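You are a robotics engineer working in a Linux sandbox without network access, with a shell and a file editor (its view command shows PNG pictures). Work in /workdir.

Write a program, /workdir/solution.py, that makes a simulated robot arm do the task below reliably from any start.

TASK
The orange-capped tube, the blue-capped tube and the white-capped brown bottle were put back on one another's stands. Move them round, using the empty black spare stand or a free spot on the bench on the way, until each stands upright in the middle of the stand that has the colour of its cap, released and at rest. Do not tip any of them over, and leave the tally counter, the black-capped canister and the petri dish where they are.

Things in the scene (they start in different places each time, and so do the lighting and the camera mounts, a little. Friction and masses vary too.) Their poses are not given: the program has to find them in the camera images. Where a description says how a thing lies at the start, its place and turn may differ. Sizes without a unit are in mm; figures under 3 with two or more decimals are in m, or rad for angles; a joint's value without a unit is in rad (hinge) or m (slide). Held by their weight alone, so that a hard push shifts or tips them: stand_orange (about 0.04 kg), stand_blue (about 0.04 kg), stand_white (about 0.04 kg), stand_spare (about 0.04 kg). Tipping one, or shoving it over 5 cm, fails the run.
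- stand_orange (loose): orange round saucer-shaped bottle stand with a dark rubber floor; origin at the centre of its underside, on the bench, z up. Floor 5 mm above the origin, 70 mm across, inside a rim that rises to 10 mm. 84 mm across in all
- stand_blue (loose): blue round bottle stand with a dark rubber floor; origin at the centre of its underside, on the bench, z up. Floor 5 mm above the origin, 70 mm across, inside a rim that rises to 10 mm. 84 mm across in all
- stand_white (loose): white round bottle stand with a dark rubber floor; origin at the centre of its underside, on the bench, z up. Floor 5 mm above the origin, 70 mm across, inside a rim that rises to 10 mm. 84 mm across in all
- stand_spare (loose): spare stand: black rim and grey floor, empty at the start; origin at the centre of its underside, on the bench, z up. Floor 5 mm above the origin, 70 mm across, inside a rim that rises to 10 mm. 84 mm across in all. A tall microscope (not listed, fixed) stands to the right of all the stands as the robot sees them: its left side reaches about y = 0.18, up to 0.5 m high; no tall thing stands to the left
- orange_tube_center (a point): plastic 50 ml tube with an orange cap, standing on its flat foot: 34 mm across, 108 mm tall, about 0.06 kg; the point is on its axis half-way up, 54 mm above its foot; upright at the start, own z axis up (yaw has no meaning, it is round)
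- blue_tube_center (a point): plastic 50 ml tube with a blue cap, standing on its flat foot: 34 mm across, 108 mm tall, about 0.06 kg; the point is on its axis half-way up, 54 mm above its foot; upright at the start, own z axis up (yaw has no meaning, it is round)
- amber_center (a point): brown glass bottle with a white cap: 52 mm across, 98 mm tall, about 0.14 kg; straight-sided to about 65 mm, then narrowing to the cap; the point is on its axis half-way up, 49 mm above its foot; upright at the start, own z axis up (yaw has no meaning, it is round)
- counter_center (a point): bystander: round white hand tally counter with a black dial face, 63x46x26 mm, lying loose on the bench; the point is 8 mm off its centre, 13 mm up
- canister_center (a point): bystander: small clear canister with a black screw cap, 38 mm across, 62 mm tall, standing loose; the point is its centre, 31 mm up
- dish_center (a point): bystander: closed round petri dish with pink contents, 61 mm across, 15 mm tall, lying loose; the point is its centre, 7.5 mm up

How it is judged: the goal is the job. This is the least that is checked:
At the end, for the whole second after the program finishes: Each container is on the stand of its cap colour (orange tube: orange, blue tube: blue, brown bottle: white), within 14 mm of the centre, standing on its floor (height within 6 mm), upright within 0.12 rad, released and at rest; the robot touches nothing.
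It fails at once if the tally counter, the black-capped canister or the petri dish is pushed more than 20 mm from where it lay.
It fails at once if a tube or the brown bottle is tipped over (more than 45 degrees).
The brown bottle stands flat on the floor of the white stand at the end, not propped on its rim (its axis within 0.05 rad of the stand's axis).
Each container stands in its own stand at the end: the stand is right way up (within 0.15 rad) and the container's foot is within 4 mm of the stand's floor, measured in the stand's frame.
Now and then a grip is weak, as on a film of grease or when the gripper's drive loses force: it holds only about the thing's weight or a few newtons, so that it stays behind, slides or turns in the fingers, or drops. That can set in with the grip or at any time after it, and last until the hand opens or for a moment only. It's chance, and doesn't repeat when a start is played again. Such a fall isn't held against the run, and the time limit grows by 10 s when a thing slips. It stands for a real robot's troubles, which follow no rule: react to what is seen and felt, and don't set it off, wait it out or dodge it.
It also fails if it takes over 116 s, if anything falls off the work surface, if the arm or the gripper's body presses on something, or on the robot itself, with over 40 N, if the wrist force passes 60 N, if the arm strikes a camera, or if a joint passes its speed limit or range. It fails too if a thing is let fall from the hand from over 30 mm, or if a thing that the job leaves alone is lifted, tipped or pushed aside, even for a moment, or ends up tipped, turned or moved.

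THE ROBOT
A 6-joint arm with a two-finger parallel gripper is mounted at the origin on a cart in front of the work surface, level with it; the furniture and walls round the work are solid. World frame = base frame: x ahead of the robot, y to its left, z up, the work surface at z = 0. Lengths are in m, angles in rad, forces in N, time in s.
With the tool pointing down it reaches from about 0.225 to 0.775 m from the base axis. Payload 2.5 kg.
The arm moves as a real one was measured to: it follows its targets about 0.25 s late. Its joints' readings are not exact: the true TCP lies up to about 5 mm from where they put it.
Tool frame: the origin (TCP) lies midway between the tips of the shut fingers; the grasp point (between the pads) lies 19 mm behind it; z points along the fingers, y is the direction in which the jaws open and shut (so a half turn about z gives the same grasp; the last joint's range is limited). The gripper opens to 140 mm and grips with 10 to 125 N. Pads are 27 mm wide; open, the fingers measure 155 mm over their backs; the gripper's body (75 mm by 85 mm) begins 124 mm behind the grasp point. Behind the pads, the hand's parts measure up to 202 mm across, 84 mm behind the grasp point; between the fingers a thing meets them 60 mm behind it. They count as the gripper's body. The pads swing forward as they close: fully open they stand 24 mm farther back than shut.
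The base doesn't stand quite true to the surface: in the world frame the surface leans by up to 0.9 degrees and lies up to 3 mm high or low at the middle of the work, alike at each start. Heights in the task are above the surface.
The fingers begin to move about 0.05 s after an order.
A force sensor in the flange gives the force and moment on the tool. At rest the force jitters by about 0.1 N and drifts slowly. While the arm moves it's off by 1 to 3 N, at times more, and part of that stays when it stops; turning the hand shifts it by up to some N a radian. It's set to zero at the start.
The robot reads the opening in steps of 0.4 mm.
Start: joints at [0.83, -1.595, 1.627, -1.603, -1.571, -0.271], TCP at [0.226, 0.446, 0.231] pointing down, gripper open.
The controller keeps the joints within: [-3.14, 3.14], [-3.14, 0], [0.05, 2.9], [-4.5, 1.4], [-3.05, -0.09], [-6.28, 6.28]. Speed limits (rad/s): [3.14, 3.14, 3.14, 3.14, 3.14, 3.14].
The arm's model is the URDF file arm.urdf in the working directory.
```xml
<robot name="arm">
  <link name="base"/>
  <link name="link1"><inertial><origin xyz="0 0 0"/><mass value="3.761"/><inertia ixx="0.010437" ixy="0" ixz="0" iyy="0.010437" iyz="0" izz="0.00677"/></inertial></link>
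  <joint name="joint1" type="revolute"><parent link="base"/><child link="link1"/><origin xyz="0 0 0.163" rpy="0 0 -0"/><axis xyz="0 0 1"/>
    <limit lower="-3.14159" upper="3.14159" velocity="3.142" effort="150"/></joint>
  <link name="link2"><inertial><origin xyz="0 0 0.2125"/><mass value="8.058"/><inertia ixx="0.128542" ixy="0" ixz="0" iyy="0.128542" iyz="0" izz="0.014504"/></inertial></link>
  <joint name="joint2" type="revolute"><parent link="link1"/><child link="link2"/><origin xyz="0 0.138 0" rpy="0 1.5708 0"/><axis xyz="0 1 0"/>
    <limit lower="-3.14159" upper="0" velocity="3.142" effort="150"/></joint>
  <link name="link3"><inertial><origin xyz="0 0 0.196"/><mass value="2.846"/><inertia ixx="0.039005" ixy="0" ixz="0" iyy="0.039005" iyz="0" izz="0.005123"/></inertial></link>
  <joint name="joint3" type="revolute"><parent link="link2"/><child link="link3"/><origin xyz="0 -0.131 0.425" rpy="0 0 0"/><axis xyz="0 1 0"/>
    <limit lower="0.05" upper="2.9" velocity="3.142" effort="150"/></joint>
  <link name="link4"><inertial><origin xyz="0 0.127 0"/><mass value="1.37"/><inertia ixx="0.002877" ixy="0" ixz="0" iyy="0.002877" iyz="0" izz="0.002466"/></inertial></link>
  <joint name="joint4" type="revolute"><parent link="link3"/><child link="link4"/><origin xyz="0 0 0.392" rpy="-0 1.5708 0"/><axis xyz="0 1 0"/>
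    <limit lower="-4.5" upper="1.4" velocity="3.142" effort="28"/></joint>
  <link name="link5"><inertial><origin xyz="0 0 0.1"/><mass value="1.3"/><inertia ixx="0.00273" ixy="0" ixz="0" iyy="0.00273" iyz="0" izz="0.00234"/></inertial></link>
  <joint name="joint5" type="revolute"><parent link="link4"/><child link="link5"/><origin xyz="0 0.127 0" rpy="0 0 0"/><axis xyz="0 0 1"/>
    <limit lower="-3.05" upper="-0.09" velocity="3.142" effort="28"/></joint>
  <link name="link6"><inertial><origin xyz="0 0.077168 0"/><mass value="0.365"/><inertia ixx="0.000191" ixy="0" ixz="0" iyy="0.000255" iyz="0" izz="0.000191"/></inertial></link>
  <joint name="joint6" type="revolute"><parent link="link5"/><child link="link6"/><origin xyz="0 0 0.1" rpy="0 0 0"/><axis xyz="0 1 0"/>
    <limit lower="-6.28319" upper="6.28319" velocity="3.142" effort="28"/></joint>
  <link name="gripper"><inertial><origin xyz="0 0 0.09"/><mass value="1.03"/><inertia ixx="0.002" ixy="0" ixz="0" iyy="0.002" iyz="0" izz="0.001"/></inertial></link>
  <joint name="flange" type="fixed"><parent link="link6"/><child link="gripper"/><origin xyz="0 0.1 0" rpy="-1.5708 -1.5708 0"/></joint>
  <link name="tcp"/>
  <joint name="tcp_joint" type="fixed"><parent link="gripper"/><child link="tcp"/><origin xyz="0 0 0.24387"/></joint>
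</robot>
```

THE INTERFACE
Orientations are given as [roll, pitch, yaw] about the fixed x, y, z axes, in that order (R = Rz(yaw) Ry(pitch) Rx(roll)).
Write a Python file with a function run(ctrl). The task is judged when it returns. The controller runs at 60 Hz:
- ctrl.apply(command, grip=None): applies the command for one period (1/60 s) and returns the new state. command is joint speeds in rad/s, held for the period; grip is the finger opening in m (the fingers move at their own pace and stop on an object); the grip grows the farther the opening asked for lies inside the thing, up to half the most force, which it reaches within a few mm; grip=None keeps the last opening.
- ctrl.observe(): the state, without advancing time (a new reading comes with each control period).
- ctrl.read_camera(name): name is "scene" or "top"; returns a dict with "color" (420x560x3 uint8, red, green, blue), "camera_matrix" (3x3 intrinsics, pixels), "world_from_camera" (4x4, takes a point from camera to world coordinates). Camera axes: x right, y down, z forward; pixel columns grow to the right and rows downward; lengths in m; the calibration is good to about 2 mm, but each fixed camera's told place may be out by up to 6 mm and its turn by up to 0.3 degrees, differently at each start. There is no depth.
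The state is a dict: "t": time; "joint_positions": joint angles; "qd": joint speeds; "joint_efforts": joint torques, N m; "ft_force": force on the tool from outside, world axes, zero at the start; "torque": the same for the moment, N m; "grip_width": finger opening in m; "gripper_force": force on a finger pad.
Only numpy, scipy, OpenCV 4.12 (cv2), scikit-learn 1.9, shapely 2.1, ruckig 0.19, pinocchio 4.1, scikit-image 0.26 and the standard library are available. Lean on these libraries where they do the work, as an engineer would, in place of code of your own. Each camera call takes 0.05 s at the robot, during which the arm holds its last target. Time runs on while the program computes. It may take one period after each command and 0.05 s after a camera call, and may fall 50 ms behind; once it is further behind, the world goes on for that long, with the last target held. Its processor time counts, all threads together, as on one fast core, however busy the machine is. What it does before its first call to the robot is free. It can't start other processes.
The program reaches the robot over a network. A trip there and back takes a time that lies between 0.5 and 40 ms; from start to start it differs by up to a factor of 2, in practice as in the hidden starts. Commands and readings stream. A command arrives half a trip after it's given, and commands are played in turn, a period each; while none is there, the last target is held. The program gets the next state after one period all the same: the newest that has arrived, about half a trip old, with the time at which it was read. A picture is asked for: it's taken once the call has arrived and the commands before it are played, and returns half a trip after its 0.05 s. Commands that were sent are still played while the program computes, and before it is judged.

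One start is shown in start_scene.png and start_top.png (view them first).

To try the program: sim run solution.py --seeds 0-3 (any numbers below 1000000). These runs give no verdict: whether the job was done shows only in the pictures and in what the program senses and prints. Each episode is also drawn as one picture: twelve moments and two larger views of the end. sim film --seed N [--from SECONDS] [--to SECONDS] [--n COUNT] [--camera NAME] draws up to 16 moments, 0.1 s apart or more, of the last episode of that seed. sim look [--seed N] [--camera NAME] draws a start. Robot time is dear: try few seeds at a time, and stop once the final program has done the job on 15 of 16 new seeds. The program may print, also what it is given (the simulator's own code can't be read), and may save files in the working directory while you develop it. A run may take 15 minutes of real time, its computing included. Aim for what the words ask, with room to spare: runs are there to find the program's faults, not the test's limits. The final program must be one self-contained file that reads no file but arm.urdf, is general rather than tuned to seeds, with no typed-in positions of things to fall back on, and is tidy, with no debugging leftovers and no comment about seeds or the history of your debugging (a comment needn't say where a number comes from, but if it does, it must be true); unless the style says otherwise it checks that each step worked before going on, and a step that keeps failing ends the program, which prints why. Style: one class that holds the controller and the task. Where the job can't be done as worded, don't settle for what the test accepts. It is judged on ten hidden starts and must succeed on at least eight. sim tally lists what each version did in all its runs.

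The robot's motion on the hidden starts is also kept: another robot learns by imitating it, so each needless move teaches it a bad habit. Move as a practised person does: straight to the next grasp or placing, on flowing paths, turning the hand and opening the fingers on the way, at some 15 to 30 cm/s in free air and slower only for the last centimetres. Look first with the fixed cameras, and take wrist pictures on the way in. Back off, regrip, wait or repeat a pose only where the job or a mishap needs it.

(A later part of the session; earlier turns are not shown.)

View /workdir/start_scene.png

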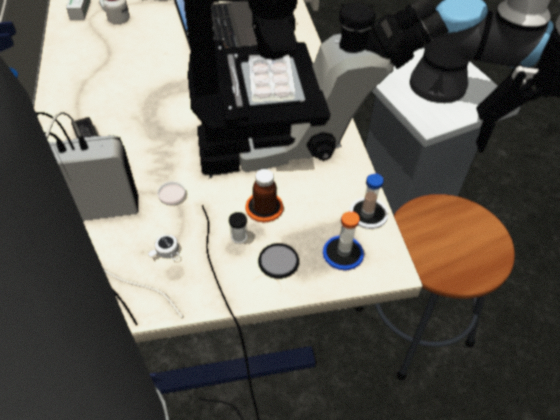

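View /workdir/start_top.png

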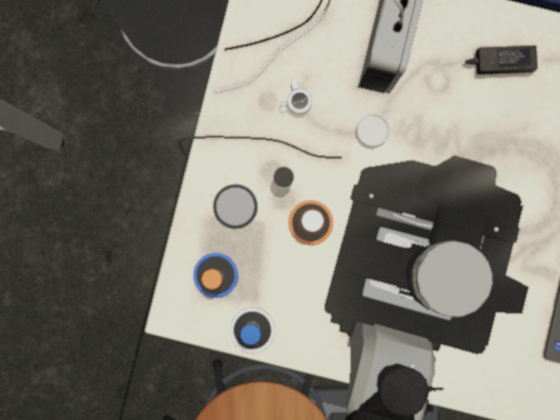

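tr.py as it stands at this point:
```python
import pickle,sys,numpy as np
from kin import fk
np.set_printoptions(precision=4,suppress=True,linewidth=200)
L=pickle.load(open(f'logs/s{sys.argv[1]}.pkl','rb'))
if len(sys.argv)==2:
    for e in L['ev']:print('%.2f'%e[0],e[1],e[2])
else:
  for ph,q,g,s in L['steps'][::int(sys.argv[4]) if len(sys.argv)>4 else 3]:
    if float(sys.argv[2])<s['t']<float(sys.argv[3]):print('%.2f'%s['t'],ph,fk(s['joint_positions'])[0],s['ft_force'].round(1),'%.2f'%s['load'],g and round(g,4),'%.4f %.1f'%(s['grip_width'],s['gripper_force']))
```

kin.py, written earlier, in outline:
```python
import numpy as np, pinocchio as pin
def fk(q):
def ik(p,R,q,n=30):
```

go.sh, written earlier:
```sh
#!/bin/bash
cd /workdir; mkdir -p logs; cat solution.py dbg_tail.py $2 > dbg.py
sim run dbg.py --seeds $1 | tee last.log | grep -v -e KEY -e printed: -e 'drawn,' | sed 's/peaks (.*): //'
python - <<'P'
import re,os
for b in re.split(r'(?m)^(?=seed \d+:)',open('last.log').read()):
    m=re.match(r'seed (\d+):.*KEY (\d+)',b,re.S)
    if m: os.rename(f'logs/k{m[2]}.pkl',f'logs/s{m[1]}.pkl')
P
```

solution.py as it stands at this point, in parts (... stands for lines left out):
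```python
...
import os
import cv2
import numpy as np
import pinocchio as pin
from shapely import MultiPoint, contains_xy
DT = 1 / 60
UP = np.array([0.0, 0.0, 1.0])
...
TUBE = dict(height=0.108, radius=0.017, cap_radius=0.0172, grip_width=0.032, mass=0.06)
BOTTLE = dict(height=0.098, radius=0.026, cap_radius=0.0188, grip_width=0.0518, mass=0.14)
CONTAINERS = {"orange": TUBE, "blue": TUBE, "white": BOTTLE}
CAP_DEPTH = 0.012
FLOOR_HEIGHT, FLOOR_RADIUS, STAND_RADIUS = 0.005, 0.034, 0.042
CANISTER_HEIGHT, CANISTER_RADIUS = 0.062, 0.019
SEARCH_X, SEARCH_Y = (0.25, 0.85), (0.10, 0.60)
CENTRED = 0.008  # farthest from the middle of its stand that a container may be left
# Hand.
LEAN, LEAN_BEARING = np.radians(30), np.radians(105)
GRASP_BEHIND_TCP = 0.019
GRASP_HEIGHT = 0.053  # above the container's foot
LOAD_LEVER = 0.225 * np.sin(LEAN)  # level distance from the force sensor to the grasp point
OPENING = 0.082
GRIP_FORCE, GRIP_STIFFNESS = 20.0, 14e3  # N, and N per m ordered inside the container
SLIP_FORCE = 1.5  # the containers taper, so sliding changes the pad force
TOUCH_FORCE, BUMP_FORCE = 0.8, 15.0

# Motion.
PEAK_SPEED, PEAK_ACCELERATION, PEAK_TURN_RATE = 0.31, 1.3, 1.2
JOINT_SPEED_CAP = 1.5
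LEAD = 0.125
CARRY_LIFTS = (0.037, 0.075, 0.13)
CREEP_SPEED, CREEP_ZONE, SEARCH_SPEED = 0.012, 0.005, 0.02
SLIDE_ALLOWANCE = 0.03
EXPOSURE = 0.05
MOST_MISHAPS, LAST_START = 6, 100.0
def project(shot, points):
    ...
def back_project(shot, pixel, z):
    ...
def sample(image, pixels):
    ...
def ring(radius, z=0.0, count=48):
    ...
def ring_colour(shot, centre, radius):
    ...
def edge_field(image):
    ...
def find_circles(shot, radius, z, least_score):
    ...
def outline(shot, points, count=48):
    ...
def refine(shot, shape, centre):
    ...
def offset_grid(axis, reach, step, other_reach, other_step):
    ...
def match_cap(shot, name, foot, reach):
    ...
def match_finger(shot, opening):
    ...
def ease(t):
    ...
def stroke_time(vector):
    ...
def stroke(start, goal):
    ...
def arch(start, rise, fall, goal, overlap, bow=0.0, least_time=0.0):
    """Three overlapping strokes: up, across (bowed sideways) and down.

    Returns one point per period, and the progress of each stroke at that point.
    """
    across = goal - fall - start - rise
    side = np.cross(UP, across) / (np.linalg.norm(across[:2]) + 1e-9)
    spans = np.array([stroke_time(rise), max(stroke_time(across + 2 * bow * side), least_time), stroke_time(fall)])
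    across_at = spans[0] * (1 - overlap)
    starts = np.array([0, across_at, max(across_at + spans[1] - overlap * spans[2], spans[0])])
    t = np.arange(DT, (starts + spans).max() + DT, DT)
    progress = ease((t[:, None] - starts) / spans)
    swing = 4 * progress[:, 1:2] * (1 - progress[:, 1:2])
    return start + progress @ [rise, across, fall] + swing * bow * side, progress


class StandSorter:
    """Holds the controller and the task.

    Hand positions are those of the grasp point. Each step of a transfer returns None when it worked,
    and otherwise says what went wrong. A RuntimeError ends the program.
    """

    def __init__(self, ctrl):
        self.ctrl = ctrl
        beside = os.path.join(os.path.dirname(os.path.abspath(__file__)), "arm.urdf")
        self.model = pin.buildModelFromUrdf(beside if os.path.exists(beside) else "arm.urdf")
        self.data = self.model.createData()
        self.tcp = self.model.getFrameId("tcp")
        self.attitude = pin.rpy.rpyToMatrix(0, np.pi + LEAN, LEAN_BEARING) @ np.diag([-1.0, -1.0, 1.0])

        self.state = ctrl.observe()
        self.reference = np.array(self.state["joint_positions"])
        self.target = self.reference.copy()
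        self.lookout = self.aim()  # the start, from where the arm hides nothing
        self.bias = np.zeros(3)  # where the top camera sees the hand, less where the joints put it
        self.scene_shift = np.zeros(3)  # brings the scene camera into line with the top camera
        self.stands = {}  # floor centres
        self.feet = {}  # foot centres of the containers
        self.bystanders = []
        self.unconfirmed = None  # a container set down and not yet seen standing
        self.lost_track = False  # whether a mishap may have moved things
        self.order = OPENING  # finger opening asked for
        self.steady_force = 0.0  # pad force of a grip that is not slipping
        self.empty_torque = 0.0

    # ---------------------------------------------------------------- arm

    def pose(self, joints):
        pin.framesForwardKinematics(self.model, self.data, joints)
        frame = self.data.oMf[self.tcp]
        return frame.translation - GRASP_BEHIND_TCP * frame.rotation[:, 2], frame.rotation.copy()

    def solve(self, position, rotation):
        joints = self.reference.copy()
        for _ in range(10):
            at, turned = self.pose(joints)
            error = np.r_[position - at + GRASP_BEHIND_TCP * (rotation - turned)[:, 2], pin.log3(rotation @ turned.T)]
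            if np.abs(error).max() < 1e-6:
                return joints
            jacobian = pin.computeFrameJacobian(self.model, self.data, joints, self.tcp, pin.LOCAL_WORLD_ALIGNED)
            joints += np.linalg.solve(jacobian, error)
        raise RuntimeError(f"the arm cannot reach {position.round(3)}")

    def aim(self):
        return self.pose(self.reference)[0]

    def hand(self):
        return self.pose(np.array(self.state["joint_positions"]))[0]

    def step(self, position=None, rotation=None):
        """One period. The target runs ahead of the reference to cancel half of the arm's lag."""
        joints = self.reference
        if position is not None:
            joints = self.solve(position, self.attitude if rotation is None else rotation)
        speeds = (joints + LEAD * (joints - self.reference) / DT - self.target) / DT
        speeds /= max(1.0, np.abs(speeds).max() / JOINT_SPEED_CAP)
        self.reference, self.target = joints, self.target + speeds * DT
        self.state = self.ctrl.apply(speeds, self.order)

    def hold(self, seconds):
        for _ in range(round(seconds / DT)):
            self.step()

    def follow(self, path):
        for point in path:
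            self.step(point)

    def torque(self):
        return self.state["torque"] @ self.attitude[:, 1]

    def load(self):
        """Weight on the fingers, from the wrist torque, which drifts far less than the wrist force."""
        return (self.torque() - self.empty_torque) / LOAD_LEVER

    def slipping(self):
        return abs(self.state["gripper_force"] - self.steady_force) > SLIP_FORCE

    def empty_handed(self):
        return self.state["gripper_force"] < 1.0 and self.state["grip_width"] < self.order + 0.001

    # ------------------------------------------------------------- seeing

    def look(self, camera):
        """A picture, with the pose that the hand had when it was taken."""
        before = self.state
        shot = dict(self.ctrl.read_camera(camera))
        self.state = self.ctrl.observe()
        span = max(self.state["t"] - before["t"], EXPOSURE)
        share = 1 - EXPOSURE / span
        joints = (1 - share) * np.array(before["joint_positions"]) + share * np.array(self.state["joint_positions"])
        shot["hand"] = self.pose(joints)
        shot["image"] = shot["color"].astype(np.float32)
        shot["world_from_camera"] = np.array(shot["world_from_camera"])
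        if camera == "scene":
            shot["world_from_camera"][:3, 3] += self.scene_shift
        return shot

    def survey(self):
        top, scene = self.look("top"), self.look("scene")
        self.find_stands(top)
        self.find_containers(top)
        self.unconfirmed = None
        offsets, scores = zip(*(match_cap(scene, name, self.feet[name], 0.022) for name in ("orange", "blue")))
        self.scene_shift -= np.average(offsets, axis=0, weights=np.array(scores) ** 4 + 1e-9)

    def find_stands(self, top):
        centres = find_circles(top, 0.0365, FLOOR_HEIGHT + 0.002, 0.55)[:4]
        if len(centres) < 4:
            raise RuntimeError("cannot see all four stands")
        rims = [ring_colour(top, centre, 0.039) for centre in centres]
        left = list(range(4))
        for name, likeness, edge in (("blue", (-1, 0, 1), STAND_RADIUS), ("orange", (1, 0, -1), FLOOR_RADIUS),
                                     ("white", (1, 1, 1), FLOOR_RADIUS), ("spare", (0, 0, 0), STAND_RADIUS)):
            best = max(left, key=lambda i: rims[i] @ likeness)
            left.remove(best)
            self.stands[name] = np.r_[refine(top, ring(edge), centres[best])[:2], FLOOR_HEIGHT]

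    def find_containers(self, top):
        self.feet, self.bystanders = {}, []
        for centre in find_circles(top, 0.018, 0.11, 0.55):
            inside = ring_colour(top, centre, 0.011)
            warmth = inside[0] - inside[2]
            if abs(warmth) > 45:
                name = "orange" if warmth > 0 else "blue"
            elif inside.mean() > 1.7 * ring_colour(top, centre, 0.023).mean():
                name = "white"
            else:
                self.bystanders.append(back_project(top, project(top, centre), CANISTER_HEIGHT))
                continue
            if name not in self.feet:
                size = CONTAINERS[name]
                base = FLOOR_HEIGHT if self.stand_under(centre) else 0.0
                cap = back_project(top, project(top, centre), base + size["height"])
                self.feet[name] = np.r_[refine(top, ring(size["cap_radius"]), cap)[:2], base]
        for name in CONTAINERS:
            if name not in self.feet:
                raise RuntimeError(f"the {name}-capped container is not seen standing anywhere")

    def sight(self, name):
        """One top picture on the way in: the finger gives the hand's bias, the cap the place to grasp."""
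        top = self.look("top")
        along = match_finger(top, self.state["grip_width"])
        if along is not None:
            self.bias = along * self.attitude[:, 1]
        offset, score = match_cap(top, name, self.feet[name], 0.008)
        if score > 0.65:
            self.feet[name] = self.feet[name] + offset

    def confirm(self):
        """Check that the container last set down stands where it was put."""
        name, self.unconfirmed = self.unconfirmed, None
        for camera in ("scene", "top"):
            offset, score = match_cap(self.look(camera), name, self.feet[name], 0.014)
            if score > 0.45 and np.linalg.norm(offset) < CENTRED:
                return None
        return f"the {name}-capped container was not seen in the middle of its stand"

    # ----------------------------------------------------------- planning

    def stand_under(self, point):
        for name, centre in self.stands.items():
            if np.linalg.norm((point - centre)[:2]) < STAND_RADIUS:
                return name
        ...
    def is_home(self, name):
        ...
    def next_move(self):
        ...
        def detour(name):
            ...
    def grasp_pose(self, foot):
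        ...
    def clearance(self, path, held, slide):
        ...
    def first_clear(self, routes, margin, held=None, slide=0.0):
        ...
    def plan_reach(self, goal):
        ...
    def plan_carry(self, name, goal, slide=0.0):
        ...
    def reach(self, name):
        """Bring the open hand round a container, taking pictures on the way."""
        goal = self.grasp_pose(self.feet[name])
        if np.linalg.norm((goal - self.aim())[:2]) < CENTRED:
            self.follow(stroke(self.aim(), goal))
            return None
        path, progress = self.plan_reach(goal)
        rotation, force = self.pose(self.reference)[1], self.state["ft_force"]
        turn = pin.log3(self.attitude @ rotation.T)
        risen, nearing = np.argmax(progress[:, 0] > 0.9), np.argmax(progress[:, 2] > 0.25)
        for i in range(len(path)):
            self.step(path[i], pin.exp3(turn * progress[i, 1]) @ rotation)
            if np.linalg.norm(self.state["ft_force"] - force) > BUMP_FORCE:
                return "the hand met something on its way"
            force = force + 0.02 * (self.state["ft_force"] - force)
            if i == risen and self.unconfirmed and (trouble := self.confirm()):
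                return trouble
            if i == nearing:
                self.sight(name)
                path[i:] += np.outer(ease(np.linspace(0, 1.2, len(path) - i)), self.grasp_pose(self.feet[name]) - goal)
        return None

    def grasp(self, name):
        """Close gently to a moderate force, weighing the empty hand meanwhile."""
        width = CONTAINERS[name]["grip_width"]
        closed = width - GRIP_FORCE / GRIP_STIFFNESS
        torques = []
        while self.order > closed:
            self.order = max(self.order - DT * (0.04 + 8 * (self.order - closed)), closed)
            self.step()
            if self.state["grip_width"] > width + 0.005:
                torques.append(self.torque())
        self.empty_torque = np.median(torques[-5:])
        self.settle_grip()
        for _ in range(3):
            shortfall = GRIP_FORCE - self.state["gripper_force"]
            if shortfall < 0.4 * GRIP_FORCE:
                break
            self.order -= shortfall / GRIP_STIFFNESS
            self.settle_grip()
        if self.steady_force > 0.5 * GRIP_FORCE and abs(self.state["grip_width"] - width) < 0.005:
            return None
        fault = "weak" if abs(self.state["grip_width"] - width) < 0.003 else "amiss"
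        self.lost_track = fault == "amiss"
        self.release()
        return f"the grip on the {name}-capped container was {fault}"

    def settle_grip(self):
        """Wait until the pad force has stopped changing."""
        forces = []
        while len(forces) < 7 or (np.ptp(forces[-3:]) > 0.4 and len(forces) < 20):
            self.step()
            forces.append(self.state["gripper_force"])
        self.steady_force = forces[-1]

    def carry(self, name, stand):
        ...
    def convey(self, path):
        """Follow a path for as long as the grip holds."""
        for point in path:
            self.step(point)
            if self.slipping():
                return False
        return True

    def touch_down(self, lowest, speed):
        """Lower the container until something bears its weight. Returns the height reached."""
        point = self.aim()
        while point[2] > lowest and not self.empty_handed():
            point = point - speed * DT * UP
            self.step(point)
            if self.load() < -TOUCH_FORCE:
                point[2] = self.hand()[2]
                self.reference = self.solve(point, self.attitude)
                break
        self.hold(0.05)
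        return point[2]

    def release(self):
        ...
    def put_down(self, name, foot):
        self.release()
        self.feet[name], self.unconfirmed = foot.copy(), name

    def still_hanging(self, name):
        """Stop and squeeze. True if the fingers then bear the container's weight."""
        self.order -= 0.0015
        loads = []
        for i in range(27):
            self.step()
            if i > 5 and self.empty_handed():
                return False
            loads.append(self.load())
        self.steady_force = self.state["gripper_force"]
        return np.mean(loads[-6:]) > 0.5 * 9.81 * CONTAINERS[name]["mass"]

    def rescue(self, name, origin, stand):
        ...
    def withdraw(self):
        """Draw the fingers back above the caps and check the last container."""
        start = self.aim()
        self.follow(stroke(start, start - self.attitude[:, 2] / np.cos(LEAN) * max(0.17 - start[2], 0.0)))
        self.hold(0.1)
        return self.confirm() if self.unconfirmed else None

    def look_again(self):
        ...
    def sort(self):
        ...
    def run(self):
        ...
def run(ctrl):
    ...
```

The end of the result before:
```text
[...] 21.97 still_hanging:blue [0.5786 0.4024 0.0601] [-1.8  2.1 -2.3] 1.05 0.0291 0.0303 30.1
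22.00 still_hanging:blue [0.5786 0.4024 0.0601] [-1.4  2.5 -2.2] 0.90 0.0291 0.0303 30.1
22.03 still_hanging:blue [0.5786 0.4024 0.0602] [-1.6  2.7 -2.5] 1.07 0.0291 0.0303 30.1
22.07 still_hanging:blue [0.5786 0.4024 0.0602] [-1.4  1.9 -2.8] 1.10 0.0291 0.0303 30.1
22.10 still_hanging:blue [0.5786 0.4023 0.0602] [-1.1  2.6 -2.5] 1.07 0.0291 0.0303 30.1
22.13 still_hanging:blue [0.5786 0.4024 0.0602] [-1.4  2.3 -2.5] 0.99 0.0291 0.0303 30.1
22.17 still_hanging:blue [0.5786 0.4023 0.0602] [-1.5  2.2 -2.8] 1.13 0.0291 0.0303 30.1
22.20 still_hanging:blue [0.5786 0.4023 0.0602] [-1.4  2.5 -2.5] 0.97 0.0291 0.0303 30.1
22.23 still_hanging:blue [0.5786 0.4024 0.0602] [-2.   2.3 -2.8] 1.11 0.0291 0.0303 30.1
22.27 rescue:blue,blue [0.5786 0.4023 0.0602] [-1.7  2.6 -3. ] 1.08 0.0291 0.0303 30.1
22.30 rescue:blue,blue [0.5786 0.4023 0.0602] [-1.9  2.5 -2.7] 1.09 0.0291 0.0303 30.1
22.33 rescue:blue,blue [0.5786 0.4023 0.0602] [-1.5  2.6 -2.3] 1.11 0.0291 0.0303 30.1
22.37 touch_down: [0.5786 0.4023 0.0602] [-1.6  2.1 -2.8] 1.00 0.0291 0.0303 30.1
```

```bash
cd /workdir; cat > ed.py <<'E'
s=open('/workdir/solution.py').read()
def rep(a,b):
    global s
    assert s.count(a)==1,a
    s=s.replace(a,b)
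def between(a,b,new):
    global s
    i=s.index(a);j=s.index(b,i);s=s[:i]+new+s[j:]
def save():open('/workdir/solution.py','w').write(s)
E
python - <<'E'
from ed import *
rep("SLIP_FORCE = 1.5  # the containers taper, so sliding changes the pad force\n","SLIP_DRIFT, SLIP_STEP, SLACK_FORCE = 1.4, 0.3, 3.0\n")
rep("        self.unconfirmed = None  # a container set down and not yet seen standing\n","        self.unconfirmed = set()  # containers set down and not yet seen standing there\n")
rep("        self.steady_force = 0.0  # pad force of a grip that is not slipping\n","")
between("    def slipping","    def empty_handed","")
rep("        self.unconfirmed = None\n","        self.unconfirmed.clear()\n")
rep('''            self.feet[name] = self.feet[name] + offset
''','''            self.feet[name] = self.feet[name] + offset
        self.unconfirmed.discard(name)
        self.confirm(top)
''')
between("    def confirm(self)","    # ----------------------------------------------------------- planning",'''    def confirm(self, shot):
        """Tick off the containers that this picture shows standing where they were put."""
        for name in list(self.unconfirmed):
            offset, score = match_cap(shot, name, self.feet[name], 0.014)
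            if score > 0.55 and np.linalg.norm(offset) < CENTRED:
                self.unconfirmed.remove(name)

''')
rep('''        risen, nearing = np.argmax(progress[:, 0] > 0.9), np.argmax(progress[:, 2] > 0.25)
''','''        nearing = np.argmax(progress[:, 2] > 0.25)
''')
rep('''            if i == risen and self.unconfirmed and (trouble := self.confirm()):
                return trouble
''','')
rep("taking pictures on the way","correcting its aim on the way")
rep("if self.steady_force > 0.5 * GRIP_FORCE and",'if self.state["gripper_force"] > 0.5 * GRIP_FORCE and')
rep("        self.steady_force = forces[-1]\n","")
rep('''        self.steady_force = self.state["gripper_force"]\n''',"")
between('''        """Follow a path for as long''',"    def touch_down",'''        """Follow a path for as long as the grip holds.

        The containers taper, so the pad force drifts while one slides. A single step in that force,
        as when a container settles between the pads at lift-off, counts for little.
        """
        drift = 0.0
        for i, point in enumerate(path):
            before = self.state["gripper_force"]
            self.step(point)
            if i * DT > 0.15:
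                drift += np.clip(self.state["gripper_force"] - before, -SLIP_STEP, SLIP_STEP)
            if abs(drift) > SLIP_DRIFT or self.state["gripper_force"] < min(SLACK_FORCE, before - SLIP_STEP):
                return False
        return True

''')
rep("        self.feet[name], self.unconfirmed = foot.copy(), name\n","        self.feet[name] = foot.copy()\n        self.unconfirmed.add(name)\n")
rep('''and check the last container."""''','''and check the containers not yet seen in place."""''')
rep('''        return self.confirm() if self.unconfirmed else None
''','''        for camera in ("top", "scene"):
            if self.unconfirmed:
                self.confirm(self.look(camera))
        return "not every container was seen in place" if self.unconfirmed else None
''')
save()
E
./go.sh 11-22; for s in $(seq 11 22); do echo == $s; python tr.py $s | grep -e 'cap confirm' ; done
```

```text
seed 11: ran (20.34 s, 0.12 s of it while the program computed)
  {'wrist_N': 10.58, 'joint_speed': 0.37}
    Done: each container stands on its own stand.
    AUDIT t=16.8 {'white': [0.3, -0.2], 'orange': [0.1, 0.1], 'blue': [-1.6, -0.2]} stands moved [0.4, 0.2, 0.7, 0.2]
seed 12: stopped at 12.44 s: the arm or the gripper's body pressed on something with over 40 N (arm forearm on microscope_c3) (12.44 s, 0.05 s of it while the program computed)
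  {'wrist_N': 13.74, 'joint_speed': 0.32}
seed 13: ran (20.08 s, 0.12 s of it while the program computed)
  {'wrist_N': 14.13, 'joint_speed': 0.32}
    Done: each container stands on its own stand.
    AUDIT t=16.6 {'white': [0.4, 0.1], 'orange': [-1.2, 0.1], 'blue': [0.1, 1.1]} stands moved [0.1, 1.3, 0.4, 0.1]
seed 14: ran (20.47 s, 0.12 s of it while the program computed)
  {'wrist_N': 11.57, 'joint_speed': 0.38}
    Done: each container stands on its own stand.
    AUDIT t=17.0 {'white': [-0.4, -0.9], 'orange': [-0.1, -1.2], 'blue': [0.9, 0.9]} stands moved [0.1, 0.1, 0.2, 0.0]
seed 15: ran (20.45 s, 0.12 s of it while the program computed)
  {'wrist_N': 14.06, 'joint_speed': 0.41}
    Done: each container stands on its own stand.
    AUDIT t=16.9 {'white': [0.2, 0.2], 'blue': [-0.2, 0.7], 'orange': [-1.1, -0.8]} stands moved [0.1, 0.6, 0.5, 0.0]
seed 16: ran (23.75 s, 0.12 s of it while the program computed)
  {'wrist_N': 11.24, 'joint_speed': 0.39}
    17.5 s: not every container was seen in place
    Done: each container stands on its own stand.
    AUDIT t=20.2 {'white': [-0.9, 1.5], 'blue': [-0.4, 1.6], 'orange': [-1.5, -2.3]} stands moved [0.0, 0.0, 0.0, 0.0]
seed 17: ran (21.51 s, 0.12 s of it while the program computed)
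  {'wrist_N': 13.0, 'joint_speed': 0.42}
    Done: each container stands on its own stand.
    AUDIT t=18.0 {'white': [-0.6, -1.3], 'blue': [0.4, -0.5], 'orange': [-0.3, 0.6]} stands moved [0.2, 1.0, 0.9, 0.0]
seed 18: stopped at 6.75 s: the arm or the gripper's body pressed on something with over 40 N (arm forearm on microscope_c3) (6.75 s, 0.06 s of it while the program computed)
  {'wrist_N': 13.18, 'joint_speed': 0.26}
seed 19: ran (20.78 s, 0.12 s of it while the program computed)
  {'wrist_N': 11.31, 'joint_speed': 0.33}
    Done: each container stands on its own stand.
    AUDIT t=17.3 {'white': [-0.1, 1.5], 'orange': [-0.2, 0.5], 'blue': [-0.6, -2.3]} stands moved [0.3, 0.5, 0.4, 0.0]
seed 20: ran (20.73 s, 0.12 s of it while the program computed)
  {'wrist_N': 14.28, 'joint_speed': 0.35}
    Done: each container stands on its own stand.
    AUDIT t=17.2 {'white': [-0.7, -0.9], 'blue': [0.4, -0.6], 'orange': [0.5, 0.1]} stands moved [0.1, 0.3, 0.3, 0.0]
seed 21: ran (20.51 s, 0.12 s of it while the program computed)
  {'wrist_N': 12.45, 'joint_speed': 0.37}
    Done: each container stands on its own stand.
    AUDIT t=17.0 {'white': [-0.6, -0.9], 'orange': [-0.9, -1.6], 'blue': [1.4, 1.3]} stands moved [0.0, 0.3, 0.5, 0.0]
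seed 22: ran (20.71 s, 0.12 s of it while the program computed)
  {'wrist_N': 13.45, 'joint_speed': 0.35}
    Done: each container stands on its own stand.
    AUDIT t=17.2 {'orange': [1.2, 0.6], 'white': [0.3, -0.4], 'blue': [0.2, -1.7]} stands moved [0.0, 0.5, 0.2, 0.0]
12 run
== 11
5.47   cap confirm: orange z1.4 0.54 [5. 2. 0.]
9.06   cap confirm: blue z1.4 0.67 [-3. -2. -0.]
9.06   cap confirm: orange z1.4 0.70 [2. 2. 0.]
13.21   cap confirm: white z1.4 0.84 [-0. -1. -0.]
16.84   cap confirm: orange z1.4 0.72 [ 1. -0.  0.]
== 12
== 13
5.11   cap confirm: orange z1.4 0.00 [-14. -14.  -0.]
8.98   cap confirm: blue z1.4 0.00 [-14. -14.  -0.]
8.98   cap confirm: orange z1.4 0.18 [ 1. -0.  0.]
12.73   cap confirm: blue z1.4 0.44 [13. 10.  0.]
12.73   cap confirm: white z1.4 0.83 [ 1. -0.  0.]
16.53   cap confirm: blue z1.4 0.00 [-14. -14.  -0.]
16.53   cap confirm: orange z1.4 0.77 [1. 1. 0.]
16.58   cap confirm: blue z0.9 0.63 [ 1. -0.  0.]
== 14
5.39   cap confirm: orange z1.4 0.70 [1. 2. 0.]
8.88   cap confirm: blue z1.4 0.10 [-14.  -2.  -0.]
12.96   cap confirm: white z1.4 0.77 [-0. -1. -0.]
12.96   cap confirm: blue z1.4 0.11 [ 3. -0.  0.]
16.91   cap confirm: orange z1.4 0.81 [-0. -1. -0.]
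16.91   cap confirm: blue z1.4 0.15 [ 3. -3.  0.]
16.96   cap confirm: blue z0.9 0.68 [ 1. -0.  0.]
== 15
5.49   cap confirm: blue z1.4 0.61 [-2.  1.  0.]
9.11   cap confirm: white z1.4 0.81 [-0.  1.  0.]
12.69   cap confirm: orange z1.4 0.61 [ 2. -2.  0.]
16.94   cap confirm: blue z1.4 0.68 [-1. -0. -0.]
== 16
6.02   cap confirm: blue z1.4 0.65 [-0.  1.  0.]
9.72   cap confirm: white z1.4 0.84 [-1.  2.  0.]
13.78   cap confirm: orange z1.4 0.00 [-14. -14.  -0.]
17.44   cap confirm: blue z1.4 0.67 [-1.  6.  0.]
17.44   cap confirm: orange z1.4 0.27 [ 2. -6.  0.]
17.49   cap confirm: orange z0.9 0.31 [ 1. -3.  0.]
== 17
5.60   cap confirm: orange z1.4 0.60 [-1. -0. -0.]
9.20   cap confirm: blue z1.4 0.70 [-0. -0. -0.]
14.34   cap confirm: white z1.4 0.11 [ 14. -14.   0.]
18.01   cap confirm: white z1.4 0.79 [ 1. -1.  0.]
18.01   cap confirm: orange z1.4 0.72 [ 1. -0.  0.]
== 18
== 19
5.53   cap confirm: orange z1.4 0.63 [-1.  3.  0.]
9.36   cap confirm: blue z1.4 0.43 [6. 9. 0.]
13.19   cap confirm: blue z1.4 0.12 [-14. -14.  -0.]
13.19   cap confirm: white z1.4 0.02 [-14.  14.   0.]
17.27   cap confirm: blue z1.4 0.57 [-0. -3. -0.]
17.27   cap confirm: white z1.4 0.76 [-0. -0. -0.]
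17.27   cap confirm: orange z1.4 0.73 [ 1. -0.  0.]
== 20
5.66   cap confirm: blue z1.4 0.57 [-0. -3. -0.]
9.59   cap confirm: white z1.4 0.57 [10.  1.  0.]
13.38   cap confirm: white z1.4 0.45 [-1. -1. -0.]
13.38   cap confirm: orange z1.4 0.77 [-0. -1. -0.]
17.18   cap confirm: white z1.4 0.07 [ 6. 14.  0.]
17.18   cap confirm: blue z1.4 0.77 [-0. -1. -0.]
17.23   cap confirm: white z0.9 0.70 [ 1. -3.  0.]
== 21
5.40   cap confirm: blue z1.4 0.00 [-14. -14.  -0.]
9.62   cap confirm: white z1.4 0.82 [-0. -1. -0.]
9.62   cap confirm: blue z1.4 0.00 [-14. -14.  -0.]
13.44   cap confirm: orange z1.4 0.75 [-0. -1. -0.]
17.01   cap confirm: blue z1.4 0.66 [1. 1. 0.]
== 22
5.12   cap confirm: blue z1.4 0.48 [4. 2. 0.]
9.05   cap confirm: blue z1.4 0.65 [ 1. -1.  0.]
9.05   cap confirm: white z1.4 0.48 [4. 4. 0.]
12.99   cap confirm: white z1.4 0.35 [-14.  12.   0.]
12.99   cap confirm: orange z1.4 0.81 [ 1. -0.  0.]
17.21   cap confirm: white z1.4 0.65 [-0.  1.  0.]
17.21   cap confirm: blue z1.4 0.65 [ 1. -2.  0.]
Traceback (most recent call last):
  File "/workdir/tr.py", line 4, in <module>
    L=pickle.load(open(f'logs/s{sys.argv[1]}.pkl','rb'))
                  ~~~~^^^^^^^^^^^^^^^^^^^^^^^^^^^^^^^^^
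FileNotFoundError: [Errno 2] No such file or directory: 'logs/s12.pkl'
Traceback (most recent call last):
  File "/workdir/tr.py", line 4, in <module>
    L=pickle.load(open(f'logs/s{sys.argv[1]}.pkl','rb'))
                  ~~~~^^^^^^^^^^^^^^^^^^^^^^^^^^^^^^^^^
FileNotFoundError: [Errno 2] No such file or directory: 'logs/s18.pkl'
```

```bash
cd /workdir; ls -t pics | head -14; sim film --seed 18 --from 5.6 --to 6.75 --n 8 --camera top; sim film --seed 12 --from 11.3 --to 12.44 --n 8 --camera top; python tr.py 0 | grep -e /grasp -e /touch;  python tr.py 2 | grep -e /grasp -e /touch; python tr.py 16 | grep -e /grasp
```

```text
film_57_22.png
film_57_21.png
film_57_20.png
film_57_19.png
film_57_18.png
film_57_17.png
film_57_16.png
film_57_15.png
film_57_14.png
film_57_13.png
film_57_12.png
film_57_11.png
z.png
film_45_10.png
picture: /workdir/pics/part_1_18.png
picture: /workdir/pics/part_2_12.png
2.51 /grasp None [0.4706 0.2945 0.0579]
4.28 /touch_down None [0.4536 0.4204 0.0583]
6.53 /grasp None [0.6152 0.3492 0.0579]
8.65 /touch_down None [0.4697 0.2961 0.056 ]
10.72 /grasp None [0.6131 0.2355 0.0581]
12.43 /touch_down None [0.6172 0.3517 0.0587]
14.89 /grasp None [0.4521 0.42   0.0579]
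17.62 /touch_down None [0.6177 0.2393 0.0571]
2.26 /grasp None [0.4454 0.4188 0.0579]
4.22 /touch_down None [0.3957 0.2966 0.0562]
6.58 /grasp None [0.5787 0.4016 0.0579]
8.50 /touch_down None [0.4452 0.4147 0.0569]
10.92 /grasp None [0.647  0.2555 0.0581]
12.88 /touch_down None [0.5787 0.4065 0.0585]
15.43 /grasp None [0.3945 0.2961 0.0579]
18.06 /touch_down None [0.6474 0.2575 0.0587]
2.53 /grasp None [0.4835 0.3046 0.0579]
6.80 /grasp None [0.4454 0.4112 0.058 ]
10.55 /grasp None [0.5768 0.4039 0.0579]
14.62 /grasp None [0.6211 0.2525 0.0579]
```

View /workdir/pics/film_57_18.png

View /workdir/pics/film_57_12.png

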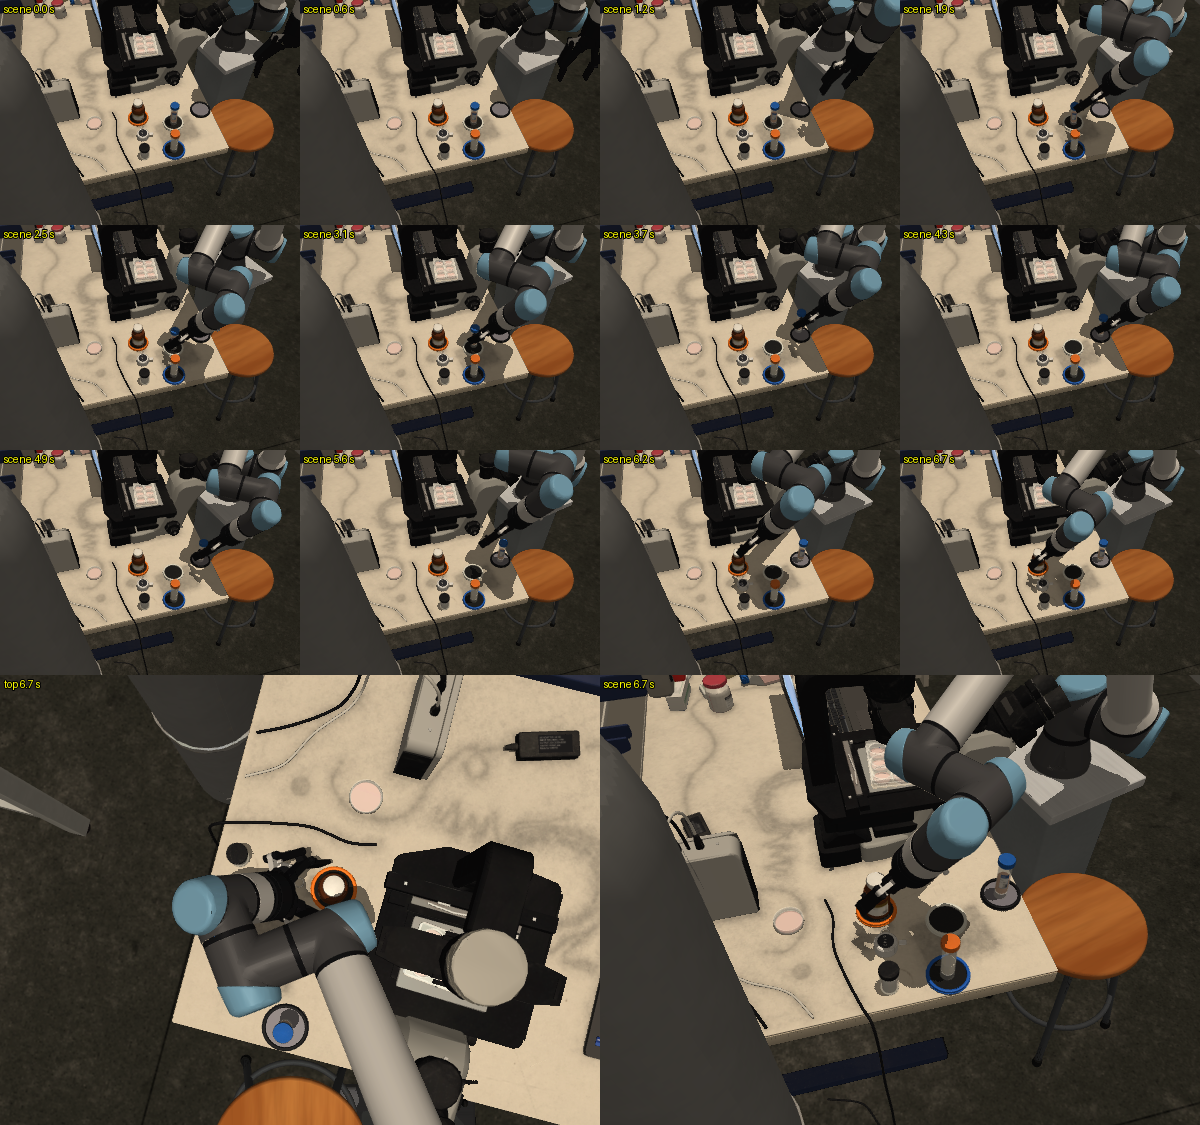

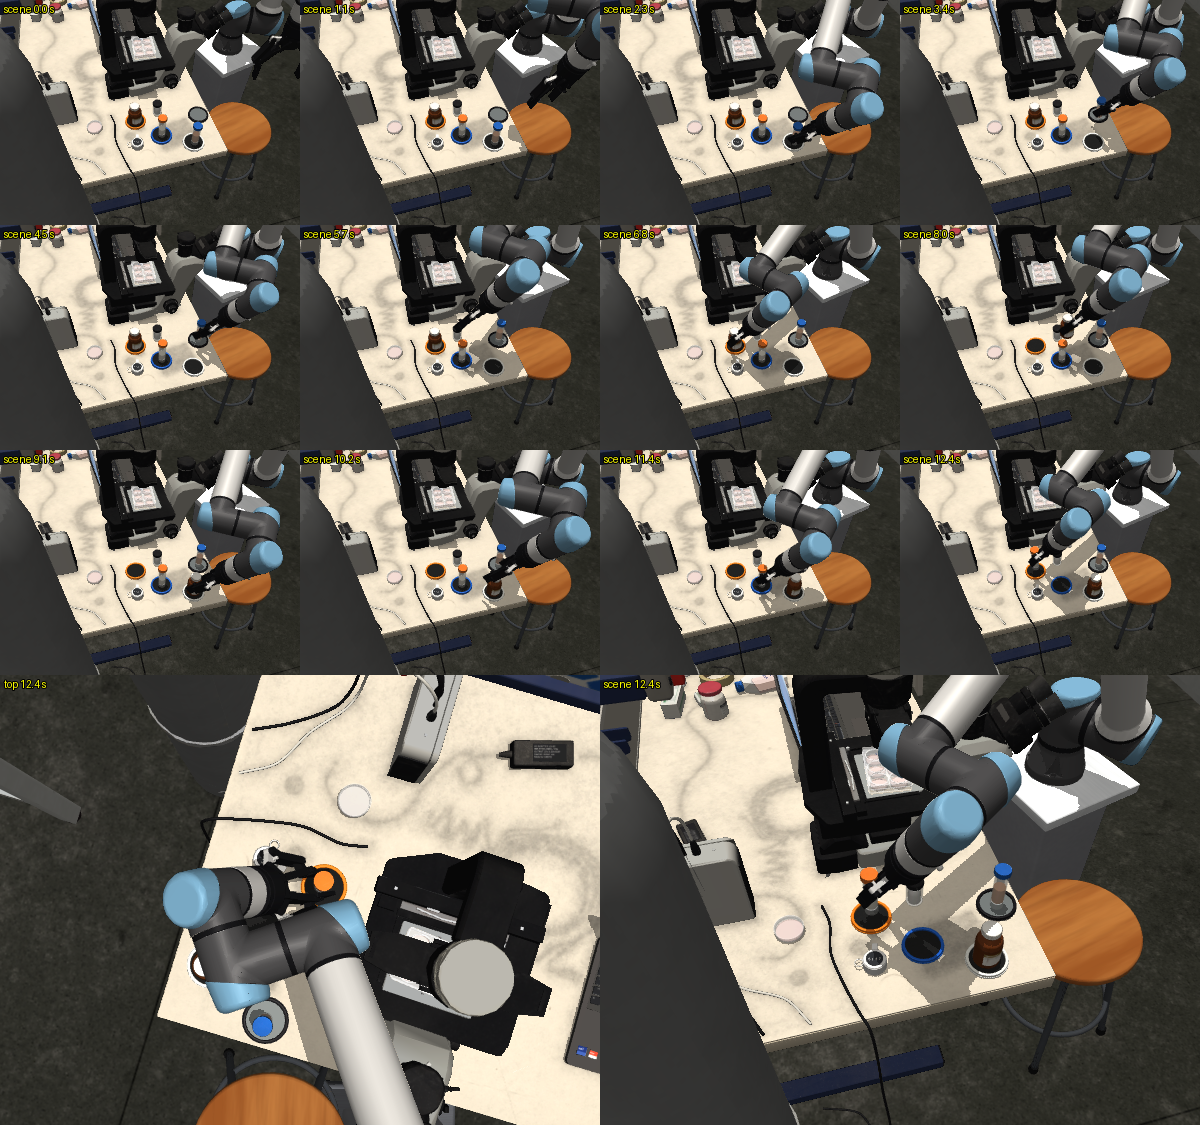

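```bash
cd /workdir; cat > clr2.py <<'E'
import pickle,numpy as np,vis,glob
from kin import *
np.set_printoptions(precision=3,suppress=True,linewidth=200)
d=pickle.load(open('data/s1.pkl','rb'));T=vis.View(d['top'][0]);S=vis.View(d['scene'][0])
a=(280+192/3,120+380/3);b=(180+(1160-840)/3,125/3)
z=min(np.arange(0,.6,.002),key=lambda z:np.linalg.norm(S.lift(b,z)-T.lift(a,z)));print('slider end',S.lift(b,z),T.lift(a,z))
P=np.array([c for s in range(24) for c,_ in vis.circles(vis.View(pickle.load(open(f'data/s{s}.pkl','rb'))['top'][0]),.0365,.007,4)])
sph=[(2,[0,0,z],.052) for z in np.linspace(0.05,.425,16)]+[(3,[0,0,z],.04) for z in np.linspace(0,.39,27)]+[(3,[0,y,0],.058) for y in (0,.08)]+[(4,[0,y,0],.042) for y in (-.02,.015,.05,.12)]+[(5,[0,y,z],.042) for y,z in ((-.02,.1),(0,0),(.06,.1))]
r=np.array([s[2] for s in sph]);L=np.array([s[0] for s in sph])
n=np.array([.25,.968,0]);u=np.array([.968,-.25,0]);o=np.array([.504,.036,0])
def W(p,R):
    q=ik(np.array(p),R,Q0);fk(q);w=np.array([D.oMi[j].act(np.array(x,float)) for j,x,_ in sph]);return np.c_[(w-o)@u,(w-o)@n,w[:,2]],q
def box(w,lo,hi):
    e=np.maximum(np.array(lo)-w,w-hi);return np.linalg.norm(np.maximum(e,0),axis=1)+np.minimum(e.max(1),0)-r
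B={'tower':([-.06,-.1,.2],[.06,.125,.5]),'tower+':([-.07,-.1,0],[.22,.14,.52]),'head':([-.36,-.06,.2],[-.1,.06,.36]),'head+':([-.37,-.07,0],[-.07,.08,.38])}
if __name__=='__main__':
  R=hand(np.radians(105),np.radians(30))
  for lab,p in [('hit',(.64,.212,.065)),('hit',(.644,.21,.085)),('ok?',(.644,.21,.058)),('ok',(.647,.2555,.058)),('ok',(.613,.2355,.058)),('ok',(.595,.23,.058)),('ok',(.536,.224,.058)),('ok',(.538,.221,.058)),('ok',(.408,.2268,.057)),('ok',(.5648,.2337,.057))]:
    w,q=W(p,R);print(lab,p,{k:(round(float(box(w,*b).min()),3),int(L[box(w,*b).argmin()])) for k,b in B.items()},w[[16,25,33,42]].ravel())
  for az in (95,105,115,125):
    for tl in (30,35,40,45,50):
      R=hand(np.radians(az),np.radians(tl));c=[];Q=[]
      for p in P:
        for z in (.058,.1,.17):
          w,q=W((*p[:2],z),R);c.append([box(w,*b).min() for b in B.values()]);Q.append(q)
      c=np.array(c);print(az,tl,c.min(0),[P[i//3,:2] for i in c.argmin(0)],'q3min %.2f'%np.min(Q,0)[2])
E
python clr2.py
```

```text
slider end [0.56  0.146 0.346] [0.538 0.159 0.346]
hit (0.64, 0.212, 0.065) {'tower': (-0.025, 3), 'tower+': (-0.041, 3), 'head': (0.029, 2), 'head+': (0.004, 3)} [-0.291 -0.02   0.517 -0.191  0.05   0.46  -0.102  0.113  0.41  -0.002  0.183  0.353]
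hit (0.644, 0.21, 0.085) {'tower': (-0.028, 3), 'tower+': (-0.043, 3), 'head': (0.031, 2), 'head+': (0.013, 2)} [-0.295 -0.024  0.521 -0.192  0.048  0.469 -0.101  0.111  0.424  0.001  0.182  0.373]
ok? (0.644, 0.21, 0.058) {'tower': (-0.028, 3), 'tower+': (-0.044, 3), 'head': (0.025, 2), 'head+': (-0.0, 3)} [-0.287 -0.018  0.514 -0.187  0.051  0.456 -0.098  0.113  0.404  0.001  0.183  0.346]
ok (0.647, 0.2555, 0.058) {'tower': (0.002, 3), 'tower+': (-0.016, 3), 'head': (0.021, 2), 'head+': (0.003, 2)} [-0.28   0.005  0.5   -0.182  0.082  0.448 -0.095  0.15   0.401  0.002  0.227  0.349]
ok (0.613, 0.2355, 0.058) {'tower': (-0.002, 3), 'tower+': (-0.02, 3), 'head': (0.038, 3), 'head+': (0.01, 3)} [-0.303 -0.015  0.521 -0.207  0.059  0.462 -0.122  0.125  0.408 -0.027  0.199  0.349]
ok (0.595, 0.23, 0.058) {'tower': (-0.0, 3), 'tower+': (-0.018, 3), 'head': (0.035, 3), 'head+': (0.007, 3)} [-0.314 -0.023  0.53  -0.22   0.05   0.467 -0.136  0.116  0.411 -0.042  0.189  0.349]
ok (0.536, 0.224, 0.058) {'tower': (-0.007, 4), 'tower+': (-0.025, 4), 'head': (0.028, 3), 'head+': (-0.0, 3)} [-0.35  -0.045  0.551 -0.261  0.029  0.482 -0.182  0.095  0.42  -0.093  0.169  0.351]
ok (0.538, 0.221, 0.058) {'tower': (-0.01, 4), 'tower+': (-0.028, 4), 'head': (0.026, 3), 'head+': (-0.002, 3)} [-0.349 -0.045  0.551 -0.26   0.028  0.482 -0.18   0.093  0.42  -0.091  0.167  0.35 ]
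ok (0.408, 0.2268, 0.057) {'tower': (0.081, 4), 'tower+': (0.071, 4), 'head': (0.014, 3), 'head+': (-0.015, 3)} [-0.42  -0.09   0.578 -0.343 -0.009  0.501 -0.275  0.062  0.433 -0.198  0.142  0.356]
ok (0.5648, 0.2337, 0.057) {'tower': (0.004, 4), 'tower+': (-0.011, 4), 'head': (0.035, 3), 'head+': (0.007, 3)} [-0.331 -0.03   0.54  -0.24   0.044  0.474 -0.159  0.111  0.415 -0.068  0.186  0.349]
95 30 [-0.033 -0.047  0.003 -0.018] [array([0.646, 0.208]), array([0.646, 0.208]), array([0.652, 0.262]), array([0.652, 0.262])] q3min 0.64
95 35 [-0.017 -0.035  0.001 -0.022] [array([0.646, 0.208]), array([0.646, 0.208]), array([0.652, 0.262]), array([0.652, 0.262])] q3min 0.52
95 40 [-0.002 -0.02   0.002 -0.022] [array([0.646, 0.208]), array([0.646, 0.208]), array([0.652, 0.262]), array([0.652, 0.262])] q3min 0.38
95 45 [ 0.011 -0.007  0.    -0.023] [array([0.646, 0.208]), array([0.646, 0.208]), array([0.646, 0.208]), array([0.646, 0.208])] q3min 0.15
95 50 [ 0.023  0.005 -0.    -0.024] [array([0.646, 0.208]), array([0.646, 0.208]), array([0.646, 0.208]), array([0.646, 0.208])] q3min -0.06
105 30 [-0.03  -0.045  0.014 -0.014] [array([0.646, 0.208]), array([0.646, 0.208]), array([0.422, 0.224]), array([0.422, 0.224])] q3min 0.82
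105 35 [-0.012 -0.03   0.017 -0.005] [array([0.646, 0.208]), array([0.646, 0.208]), array([0.652, 0.262]), array([0.422, 0.224])] q3min 0.76
105 40 [ 0.004 -0.014  0.017 -0.005] [array([0.646, 0.208]), array([0.646, 0.208]), array([0.652, 0.262]), array([0.652, 0.262])] q3min 0.69
105 45 [ 0.018  0.     0.017 -0.006] [array([0.646, 0.208]), array([0.646, 0.208]), array([0.652, 0.262]), array([0.652, 0.262])] q3min 0.62
105 50 [ 0.031  0.013  0.017 -0.006] [array([0.646, 0.208]), array([0.646, 0.208]), array([0.646, 0.208]), array([0.62 , 0.352])] q3min 0.54
115 30 [-0.03  -0.045 -0.001 -0.029] [array([0.646, 0.208]), array([0.646, 0.208]), array([0.412, 0.226]), array([0.412, 0.226])] q3min 0.98
115 35 [-0.012 -0.03   0.005 -0.023] [array([0.646, 0.208]), array([0.646, 0.208]), array([0.422, 0.224]), array([0.422, 0.224])] q3min 0.95
115 40 [ 0.005 -0.013  0.012 -0.015] [array([0.646, 0.208]), array([0.646, 0.208]), array([0.422, 0.224]), array([0.422, 0.224])] q3min 0.92
115 45 [ 0.021  0.003  0.018 -0.01 ] [array([0.646, 0.208]), array([0.646, 0.208]), array([0.422, 0.224]), array([0.422, 0.224])] q3min 0.89
115 50 [ 0.035  0.017  0.024 -0.004] [array([0.646, 0.208]), array([0.646, 0.208]), array([0.422, 0.224]), array([0.422, 0.224])] q3min 0.86
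125 30 [-0.037 -0.052 -0.021 -0.045] [array([0.646, 0.208]), array([0.646, 0.208]), array([0.422, 0.224]), array([0.422, 0.224])] q3min 1.12
125 35 [-0.022 -0.036 -0.016 -0.041] [array([0.602, 0.208]), array([0.646, 0.208]), array([0.422, 0.224]), array([0.412, 0.226])] q3min 1.12
125 40 [-0.006 -0.021 -0.01  -0.037] [array([0.646, 0.208]), array([0.602, 0.208]), array([0.422, 0.224]), array([0.422, 0.224])] q3min 1.12
125 45 [ 0.008 -0.007 -0.006 -0.034] [array([0.646, 0.208]), array([0.646, 0.208]), array([0.422, 0.224]), array([0.422, 0.224])] q3min 1.12
125 50 [ 0.022  0.006 -0.001 -0.027] [array([0.646, 0.208]), array([0.646, 0.208]), array([0.422, 0.224]), array([0.412, 0.226])] q3min 1.11
```

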